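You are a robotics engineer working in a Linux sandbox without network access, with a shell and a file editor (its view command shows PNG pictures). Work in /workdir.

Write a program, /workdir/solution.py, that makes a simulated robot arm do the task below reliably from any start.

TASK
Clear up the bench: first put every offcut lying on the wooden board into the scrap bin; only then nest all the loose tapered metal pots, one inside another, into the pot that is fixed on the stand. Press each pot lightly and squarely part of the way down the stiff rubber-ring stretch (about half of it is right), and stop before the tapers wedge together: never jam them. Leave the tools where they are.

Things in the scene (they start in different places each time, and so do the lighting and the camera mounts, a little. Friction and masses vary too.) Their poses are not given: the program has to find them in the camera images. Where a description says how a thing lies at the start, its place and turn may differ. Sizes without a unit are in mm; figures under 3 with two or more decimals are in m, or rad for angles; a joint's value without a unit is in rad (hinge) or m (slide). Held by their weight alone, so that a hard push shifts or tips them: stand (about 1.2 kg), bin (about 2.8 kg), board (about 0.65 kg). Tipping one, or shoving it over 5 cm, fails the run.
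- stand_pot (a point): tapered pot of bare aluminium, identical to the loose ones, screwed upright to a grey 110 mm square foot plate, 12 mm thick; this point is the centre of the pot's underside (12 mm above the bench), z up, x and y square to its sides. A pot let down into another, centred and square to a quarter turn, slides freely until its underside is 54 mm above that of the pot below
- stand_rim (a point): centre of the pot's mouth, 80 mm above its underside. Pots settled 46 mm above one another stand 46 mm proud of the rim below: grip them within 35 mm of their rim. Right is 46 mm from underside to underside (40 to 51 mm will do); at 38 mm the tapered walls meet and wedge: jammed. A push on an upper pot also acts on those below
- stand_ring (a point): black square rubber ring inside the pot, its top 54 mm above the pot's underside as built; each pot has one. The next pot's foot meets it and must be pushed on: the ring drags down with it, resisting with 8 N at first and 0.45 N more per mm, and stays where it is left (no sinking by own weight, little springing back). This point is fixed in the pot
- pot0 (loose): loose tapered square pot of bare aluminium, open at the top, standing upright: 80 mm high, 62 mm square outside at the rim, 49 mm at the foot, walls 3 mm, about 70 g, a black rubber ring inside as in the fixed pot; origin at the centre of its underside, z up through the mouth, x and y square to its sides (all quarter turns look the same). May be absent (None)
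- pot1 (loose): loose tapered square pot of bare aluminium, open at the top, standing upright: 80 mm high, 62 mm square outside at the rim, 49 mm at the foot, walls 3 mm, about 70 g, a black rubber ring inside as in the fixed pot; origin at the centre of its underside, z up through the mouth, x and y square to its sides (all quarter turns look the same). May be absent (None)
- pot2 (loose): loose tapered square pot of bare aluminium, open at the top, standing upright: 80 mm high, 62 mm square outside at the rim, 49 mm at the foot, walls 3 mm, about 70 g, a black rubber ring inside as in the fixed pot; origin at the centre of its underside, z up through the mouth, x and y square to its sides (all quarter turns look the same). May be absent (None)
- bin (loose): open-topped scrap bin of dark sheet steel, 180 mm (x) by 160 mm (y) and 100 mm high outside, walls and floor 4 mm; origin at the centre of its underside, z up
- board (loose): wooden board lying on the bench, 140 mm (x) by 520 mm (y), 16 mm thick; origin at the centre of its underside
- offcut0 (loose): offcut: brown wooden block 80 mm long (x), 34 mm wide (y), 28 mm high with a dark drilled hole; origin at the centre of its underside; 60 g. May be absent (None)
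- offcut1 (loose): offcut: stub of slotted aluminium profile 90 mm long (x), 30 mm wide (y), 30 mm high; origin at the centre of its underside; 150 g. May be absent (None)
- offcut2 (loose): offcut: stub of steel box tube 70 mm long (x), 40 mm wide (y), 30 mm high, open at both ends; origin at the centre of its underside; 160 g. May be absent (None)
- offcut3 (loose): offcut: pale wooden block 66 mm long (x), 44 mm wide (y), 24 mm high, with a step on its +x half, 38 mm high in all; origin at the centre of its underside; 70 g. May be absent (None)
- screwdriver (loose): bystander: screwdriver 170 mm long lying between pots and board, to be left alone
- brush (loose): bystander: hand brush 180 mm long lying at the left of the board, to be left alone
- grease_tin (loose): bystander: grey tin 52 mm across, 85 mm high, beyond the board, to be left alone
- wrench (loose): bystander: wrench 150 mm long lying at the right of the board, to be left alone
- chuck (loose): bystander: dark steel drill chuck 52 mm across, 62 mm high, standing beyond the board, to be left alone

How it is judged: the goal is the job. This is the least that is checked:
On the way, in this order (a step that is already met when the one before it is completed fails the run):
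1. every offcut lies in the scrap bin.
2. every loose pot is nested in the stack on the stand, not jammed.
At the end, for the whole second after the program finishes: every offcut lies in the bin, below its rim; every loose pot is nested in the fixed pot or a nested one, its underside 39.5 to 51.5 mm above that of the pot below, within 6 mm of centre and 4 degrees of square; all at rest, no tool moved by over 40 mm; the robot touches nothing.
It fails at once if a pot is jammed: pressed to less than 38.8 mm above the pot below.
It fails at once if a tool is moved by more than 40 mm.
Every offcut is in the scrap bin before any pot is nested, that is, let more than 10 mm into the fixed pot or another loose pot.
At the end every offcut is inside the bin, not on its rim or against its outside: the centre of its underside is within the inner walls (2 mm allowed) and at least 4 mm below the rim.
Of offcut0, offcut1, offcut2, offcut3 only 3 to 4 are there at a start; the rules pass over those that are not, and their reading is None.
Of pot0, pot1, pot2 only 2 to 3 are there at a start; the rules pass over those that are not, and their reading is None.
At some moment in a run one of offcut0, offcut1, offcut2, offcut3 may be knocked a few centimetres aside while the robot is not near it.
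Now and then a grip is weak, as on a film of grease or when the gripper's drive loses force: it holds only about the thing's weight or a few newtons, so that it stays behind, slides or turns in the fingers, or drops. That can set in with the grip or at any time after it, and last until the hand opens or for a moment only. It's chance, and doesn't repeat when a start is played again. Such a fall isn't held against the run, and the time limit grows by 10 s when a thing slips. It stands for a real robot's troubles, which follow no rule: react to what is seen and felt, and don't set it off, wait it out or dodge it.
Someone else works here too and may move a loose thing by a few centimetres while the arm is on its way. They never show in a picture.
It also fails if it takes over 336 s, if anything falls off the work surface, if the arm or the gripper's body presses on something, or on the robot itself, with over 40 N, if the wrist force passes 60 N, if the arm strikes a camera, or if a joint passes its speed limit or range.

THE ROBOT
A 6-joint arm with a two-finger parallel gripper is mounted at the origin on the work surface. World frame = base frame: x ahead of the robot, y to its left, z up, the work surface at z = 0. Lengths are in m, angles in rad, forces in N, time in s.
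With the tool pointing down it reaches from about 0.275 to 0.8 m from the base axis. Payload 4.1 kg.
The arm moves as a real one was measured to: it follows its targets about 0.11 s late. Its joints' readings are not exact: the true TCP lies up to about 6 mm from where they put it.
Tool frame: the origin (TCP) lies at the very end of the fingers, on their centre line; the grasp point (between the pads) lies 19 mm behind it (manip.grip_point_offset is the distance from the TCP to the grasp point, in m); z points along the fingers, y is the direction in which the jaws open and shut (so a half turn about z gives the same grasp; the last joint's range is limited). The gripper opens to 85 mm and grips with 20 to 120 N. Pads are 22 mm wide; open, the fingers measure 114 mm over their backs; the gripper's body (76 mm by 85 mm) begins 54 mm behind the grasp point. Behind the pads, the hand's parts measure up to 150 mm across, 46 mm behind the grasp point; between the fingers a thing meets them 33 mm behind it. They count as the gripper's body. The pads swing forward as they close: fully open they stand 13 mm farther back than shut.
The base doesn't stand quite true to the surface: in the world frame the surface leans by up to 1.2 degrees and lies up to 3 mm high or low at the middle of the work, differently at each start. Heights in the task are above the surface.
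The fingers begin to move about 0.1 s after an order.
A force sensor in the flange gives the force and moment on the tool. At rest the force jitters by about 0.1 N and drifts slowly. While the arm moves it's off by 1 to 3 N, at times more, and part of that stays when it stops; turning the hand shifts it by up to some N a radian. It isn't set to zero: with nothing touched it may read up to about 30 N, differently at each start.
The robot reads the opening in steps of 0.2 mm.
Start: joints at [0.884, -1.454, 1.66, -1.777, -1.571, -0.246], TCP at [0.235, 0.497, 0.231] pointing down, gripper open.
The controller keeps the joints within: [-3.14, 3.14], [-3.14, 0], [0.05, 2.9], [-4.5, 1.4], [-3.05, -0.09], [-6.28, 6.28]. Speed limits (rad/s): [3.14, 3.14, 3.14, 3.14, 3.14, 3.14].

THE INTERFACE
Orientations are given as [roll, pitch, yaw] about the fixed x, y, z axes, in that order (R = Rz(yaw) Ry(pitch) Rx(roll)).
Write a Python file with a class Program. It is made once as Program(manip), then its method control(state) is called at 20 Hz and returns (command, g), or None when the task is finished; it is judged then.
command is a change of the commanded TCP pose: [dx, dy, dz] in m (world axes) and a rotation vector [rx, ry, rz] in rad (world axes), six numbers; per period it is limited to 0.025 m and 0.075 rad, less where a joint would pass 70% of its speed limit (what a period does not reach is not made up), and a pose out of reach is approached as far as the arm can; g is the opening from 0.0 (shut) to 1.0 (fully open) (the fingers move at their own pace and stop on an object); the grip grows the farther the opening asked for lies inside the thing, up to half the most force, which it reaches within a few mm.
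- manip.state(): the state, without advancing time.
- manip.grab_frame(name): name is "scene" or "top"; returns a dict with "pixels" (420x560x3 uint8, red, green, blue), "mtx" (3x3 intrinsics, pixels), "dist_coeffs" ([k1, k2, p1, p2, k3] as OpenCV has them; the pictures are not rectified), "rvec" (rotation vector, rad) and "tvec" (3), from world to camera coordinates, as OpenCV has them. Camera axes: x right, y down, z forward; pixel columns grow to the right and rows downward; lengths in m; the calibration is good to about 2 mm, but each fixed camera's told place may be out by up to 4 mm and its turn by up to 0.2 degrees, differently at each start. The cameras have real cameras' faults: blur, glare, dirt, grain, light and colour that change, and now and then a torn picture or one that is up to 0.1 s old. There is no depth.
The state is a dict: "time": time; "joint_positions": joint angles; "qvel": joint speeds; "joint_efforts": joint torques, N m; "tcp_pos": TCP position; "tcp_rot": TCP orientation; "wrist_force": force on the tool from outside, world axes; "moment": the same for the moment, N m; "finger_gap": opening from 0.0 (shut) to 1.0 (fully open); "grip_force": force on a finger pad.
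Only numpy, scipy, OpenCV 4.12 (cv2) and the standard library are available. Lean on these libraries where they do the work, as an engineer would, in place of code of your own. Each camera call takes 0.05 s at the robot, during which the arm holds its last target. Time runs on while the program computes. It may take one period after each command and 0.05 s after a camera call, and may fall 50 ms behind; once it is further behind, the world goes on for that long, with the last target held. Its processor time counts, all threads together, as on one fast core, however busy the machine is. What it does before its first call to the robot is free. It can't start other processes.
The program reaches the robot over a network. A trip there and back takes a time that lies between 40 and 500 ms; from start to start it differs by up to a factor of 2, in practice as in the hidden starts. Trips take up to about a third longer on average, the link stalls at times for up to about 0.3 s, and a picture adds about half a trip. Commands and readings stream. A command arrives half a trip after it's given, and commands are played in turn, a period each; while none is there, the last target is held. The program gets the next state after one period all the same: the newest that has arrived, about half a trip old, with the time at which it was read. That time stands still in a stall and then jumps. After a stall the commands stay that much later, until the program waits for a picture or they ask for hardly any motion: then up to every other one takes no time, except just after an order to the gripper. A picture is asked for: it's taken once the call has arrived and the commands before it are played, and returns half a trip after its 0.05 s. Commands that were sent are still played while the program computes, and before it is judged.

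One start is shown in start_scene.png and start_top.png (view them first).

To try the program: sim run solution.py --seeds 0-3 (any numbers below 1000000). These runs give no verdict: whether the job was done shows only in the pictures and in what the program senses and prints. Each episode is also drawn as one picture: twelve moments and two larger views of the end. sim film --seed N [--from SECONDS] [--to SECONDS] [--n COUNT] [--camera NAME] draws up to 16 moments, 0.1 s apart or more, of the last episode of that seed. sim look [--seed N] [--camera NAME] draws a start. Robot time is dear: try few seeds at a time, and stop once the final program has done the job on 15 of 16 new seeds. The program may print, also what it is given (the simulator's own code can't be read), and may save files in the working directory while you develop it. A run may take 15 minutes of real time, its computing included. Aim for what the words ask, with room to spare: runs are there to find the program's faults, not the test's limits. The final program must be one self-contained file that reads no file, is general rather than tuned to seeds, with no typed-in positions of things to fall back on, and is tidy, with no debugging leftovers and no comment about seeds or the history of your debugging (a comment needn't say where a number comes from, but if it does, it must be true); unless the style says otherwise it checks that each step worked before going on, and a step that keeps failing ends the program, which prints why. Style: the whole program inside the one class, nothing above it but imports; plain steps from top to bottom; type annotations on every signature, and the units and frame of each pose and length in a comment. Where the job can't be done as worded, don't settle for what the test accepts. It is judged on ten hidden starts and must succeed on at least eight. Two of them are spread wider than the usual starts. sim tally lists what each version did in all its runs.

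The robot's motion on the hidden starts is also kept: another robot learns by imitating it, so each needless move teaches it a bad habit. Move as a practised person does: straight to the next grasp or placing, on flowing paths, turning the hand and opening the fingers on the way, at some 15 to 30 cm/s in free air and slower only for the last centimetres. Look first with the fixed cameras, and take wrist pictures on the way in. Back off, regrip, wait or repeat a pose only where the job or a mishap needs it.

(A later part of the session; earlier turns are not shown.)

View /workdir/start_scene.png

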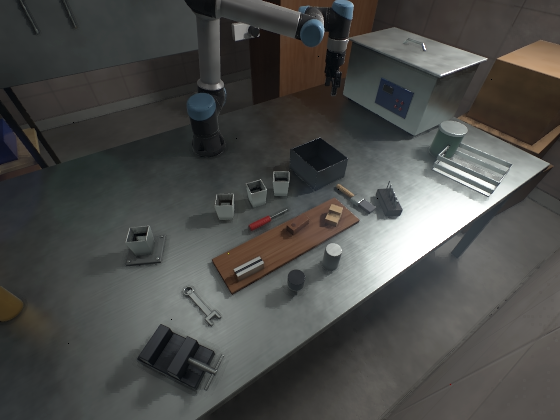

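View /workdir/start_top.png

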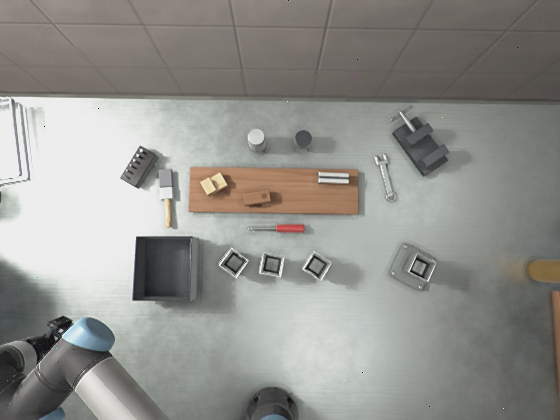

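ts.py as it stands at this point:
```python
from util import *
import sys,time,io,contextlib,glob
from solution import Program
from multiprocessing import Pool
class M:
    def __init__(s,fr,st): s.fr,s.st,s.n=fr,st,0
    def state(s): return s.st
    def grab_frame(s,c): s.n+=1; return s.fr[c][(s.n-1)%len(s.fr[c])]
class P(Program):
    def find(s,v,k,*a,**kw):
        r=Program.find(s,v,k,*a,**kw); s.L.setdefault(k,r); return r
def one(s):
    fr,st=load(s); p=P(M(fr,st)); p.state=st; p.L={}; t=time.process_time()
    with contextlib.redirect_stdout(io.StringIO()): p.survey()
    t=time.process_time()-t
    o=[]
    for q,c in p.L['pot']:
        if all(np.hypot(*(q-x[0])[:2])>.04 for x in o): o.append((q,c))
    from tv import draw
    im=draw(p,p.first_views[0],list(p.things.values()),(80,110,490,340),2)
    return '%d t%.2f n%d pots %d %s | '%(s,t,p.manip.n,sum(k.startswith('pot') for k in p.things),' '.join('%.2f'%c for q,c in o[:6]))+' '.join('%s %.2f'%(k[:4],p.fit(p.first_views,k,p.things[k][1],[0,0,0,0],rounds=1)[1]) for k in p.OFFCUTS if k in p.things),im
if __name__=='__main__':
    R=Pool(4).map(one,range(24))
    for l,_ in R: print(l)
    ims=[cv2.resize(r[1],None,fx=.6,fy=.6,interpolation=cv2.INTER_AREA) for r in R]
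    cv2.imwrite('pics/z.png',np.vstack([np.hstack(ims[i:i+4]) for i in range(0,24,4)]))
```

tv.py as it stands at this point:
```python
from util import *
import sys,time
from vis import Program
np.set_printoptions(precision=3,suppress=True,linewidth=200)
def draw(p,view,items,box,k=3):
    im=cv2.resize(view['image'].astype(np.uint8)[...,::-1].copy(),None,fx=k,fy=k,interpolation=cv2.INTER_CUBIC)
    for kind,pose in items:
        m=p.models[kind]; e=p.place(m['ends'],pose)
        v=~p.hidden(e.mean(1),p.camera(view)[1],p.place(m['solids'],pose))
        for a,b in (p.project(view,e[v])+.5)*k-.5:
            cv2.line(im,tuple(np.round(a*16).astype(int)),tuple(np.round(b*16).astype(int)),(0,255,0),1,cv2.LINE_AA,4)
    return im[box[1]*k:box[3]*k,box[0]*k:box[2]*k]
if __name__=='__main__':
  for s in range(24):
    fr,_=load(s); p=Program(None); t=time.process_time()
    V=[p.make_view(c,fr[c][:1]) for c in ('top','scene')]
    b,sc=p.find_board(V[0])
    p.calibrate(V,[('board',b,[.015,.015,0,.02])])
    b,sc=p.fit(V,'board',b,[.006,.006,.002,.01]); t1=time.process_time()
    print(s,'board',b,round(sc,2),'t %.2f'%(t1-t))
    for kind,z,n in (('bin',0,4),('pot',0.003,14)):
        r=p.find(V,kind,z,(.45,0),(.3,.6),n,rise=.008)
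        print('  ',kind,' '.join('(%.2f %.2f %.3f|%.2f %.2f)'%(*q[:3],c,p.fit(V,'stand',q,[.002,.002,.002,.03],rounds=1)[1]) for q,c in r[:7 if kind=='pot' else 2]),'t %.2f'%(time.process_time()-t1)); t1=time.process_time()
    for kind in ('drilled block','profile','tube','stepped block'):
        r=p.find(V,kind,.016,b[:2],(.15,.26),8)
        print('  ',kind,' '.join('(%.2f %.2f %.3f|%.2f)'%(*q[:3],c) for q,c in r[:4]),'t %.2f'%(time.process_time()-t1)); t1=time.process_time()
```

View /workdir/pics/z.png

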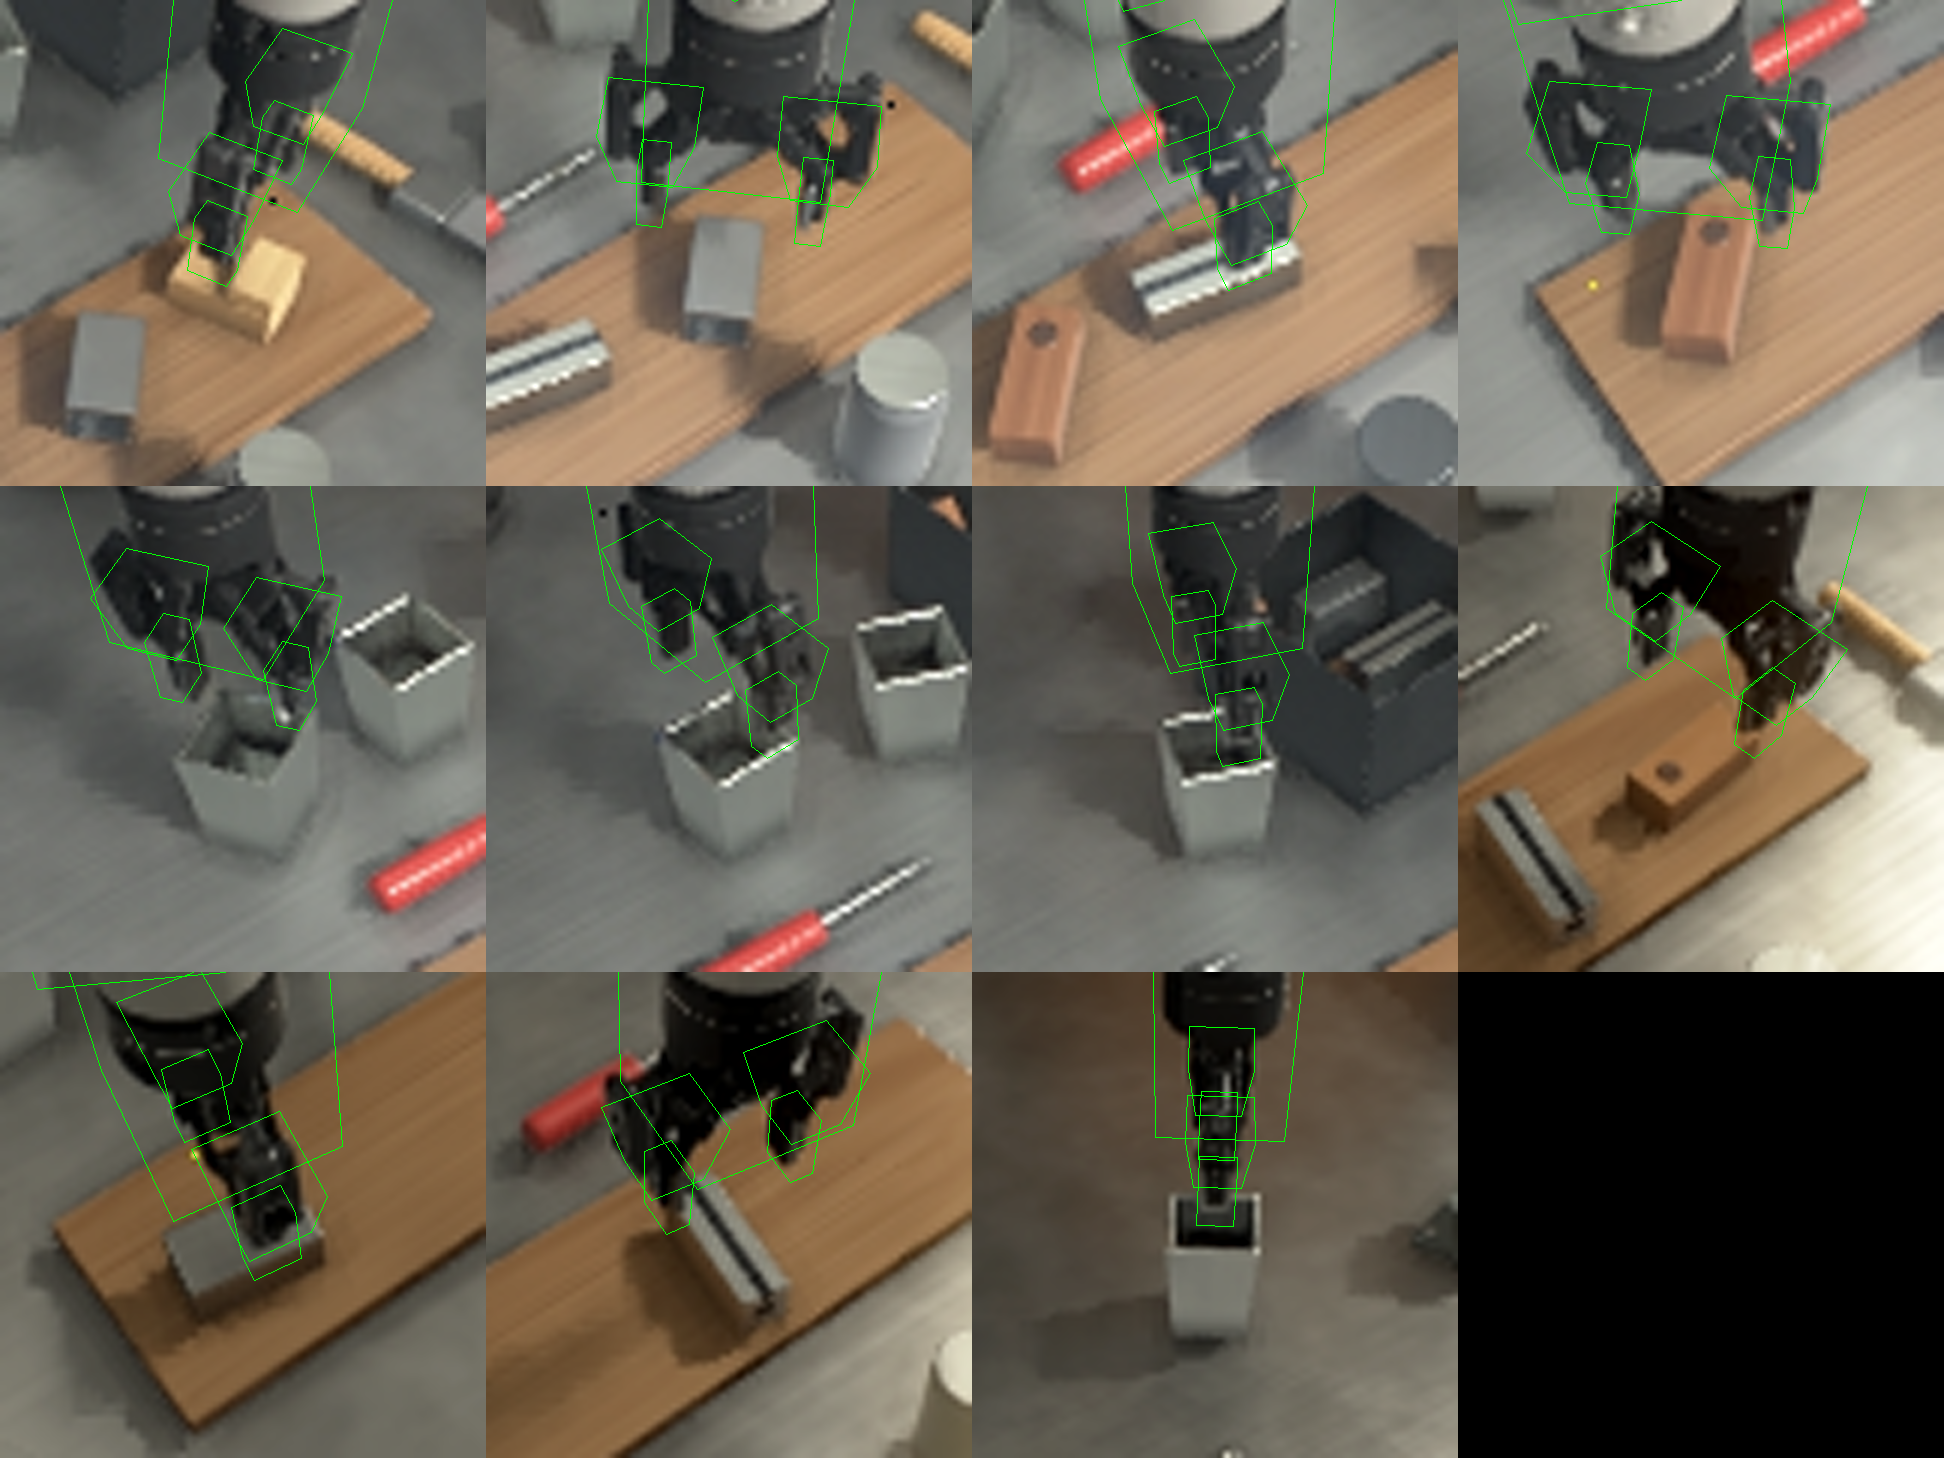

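```bash
cd /workdir; sed -i 's/p.hidden(e.mean(1),p.camera(view)\[1\],/p.hidden(e.mean(1),view,/' tv.py; export OMP_NUM_THREADS=1 OPENBLAS_NUM_THREADS=1; python3 ts.py; wc solution.py
```

View /workdir/pics/z.png

```text
0 t0.96 n2 pots 2 0.91 0.77 0.73 0.19 0.19 0.15 | prof 1.12 tube 1.10 dril 0.90
1 t0.94 n2 pots 3 0.86 0.85 0.83 0.78 0.28 0.27 | prof 1.14 tube 1.32 step 1.04 dril 0.92
2 t0.90 n2 pots 3 0.87 0.84 0.84 0.77 0.16 0.14 | prof 1.04 tube 1.05 dril 0.91
3 t0.92 n2 pots 2 0.86 0.81 0.71 0.15 0.13 0.11 | prof 1.10 tube 1.20 step 1.12 dril 0.87
4 t0.96 n2 pots 2 0.97 0.93 0.65 0.29 0.21 0.18 | prof 1.11 tube 1.15 step 1.12
5 t1.00 n2 pots 3 0.96 0.87 0.78 0.77 0.15 0.14 | prof 1.07 tube 1.06 dril 0.78
6 t0.93 n2 pots 3 0.79 0.75 0.66 0.60 0.21 0.19 | prof 0.96 tube 1.15 step 0.74 dril 0.72
7 t0.95 n2 pots 2 0.92 0.92 0.80 0.21 0.20 0.20 | prof 1.17 tube 1.35 step 1.02 dril 0.93
8 t0.99 n2 pots 3 0.91 0.87 0.78 0.76 0.22 0.20 | prof 1.23 tube 1.27 dril 0.96
9 t0.95 n2 pots 3 0.76 0.76 0.74 0.70 0.22 0.19 | prof 1.12 step 0.84 dril 0.77
10 t0.94 n2 pots 2 0.96 0.88 0.72 0.27 0.22 0.20 | prof 1.21 tube 1.28 dril 0.98
11 t1.00 n2 pots 3 0.72 0.69 0.64 0.60 0.23 0.21 | tube 1.32 step 1.15 dril 0.96
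12 t0.95 n2 pots 2 0.89 0.87 0.79 0.19 0.16 0.16 | tube 1.29 step 0.93 dril 0.74
13 t0.98 n2 pots 3 0.71 0.71 0.64 0.59 0.19 0.18 | prof 1.00 tube 1.18 step 0.74
14 t0.93 n2 pots 2 0.74 0.67 0.67 0.26 0.23 0.23 | prof 1.08 tube 1.33 step 0.84 dril 0.64
15 t0.95 n2 pots 2 0.79 0.77 0.69 0.24 0.15 0.15 | prof 1.20 tube 1.27 step 1.00 dril 0.71
16 t0.94 n2 pots 3 0.81 0.80 0.80 0.72 0.20 0.14 | tube 1.14 step 0.97 dril 0.73
17 t0.96 n2 pots 3 1.07 0.99 0.90 0.85 0.24 0.24 | prof 1.27 tube 1.32 step 1.04 dril 0.83
18 t0.96 n2 pots 2 0.88 0.82 0.71 0.18 0.17 0.14 | prof 1.13 tube 1.38 step 1.17
19 t0.98 n2 pots 3 0.98 0.97 0.97 0.67 0.20 0.17 | prof 1.15 tube 1.19 step 1.21 dril 0.85
20 t0.92 n2 pots 2 0.86 0.79 0.60 0.24 0.22 0.17 | prof 1.14 step 0.85 dril 1.02
21 t0.94 n2 pots 2 0.77 0.77 0.69 0.19 0.19 0.15 | prof 1.14 tube 1.22 step 1.01
22 t0.90 n2 pots 2 0.78 0.73 0.65 0.48 0.19 0.18 | prof 1.13 tube 1.35 dril 0.81
23 t0.94 n2 pots 3 1.04 0.93 0.86 0.72 0.24 0.22 | prof 1.15 step 1.01 dril 1.02
 1015  7310 60088 solution.py
```

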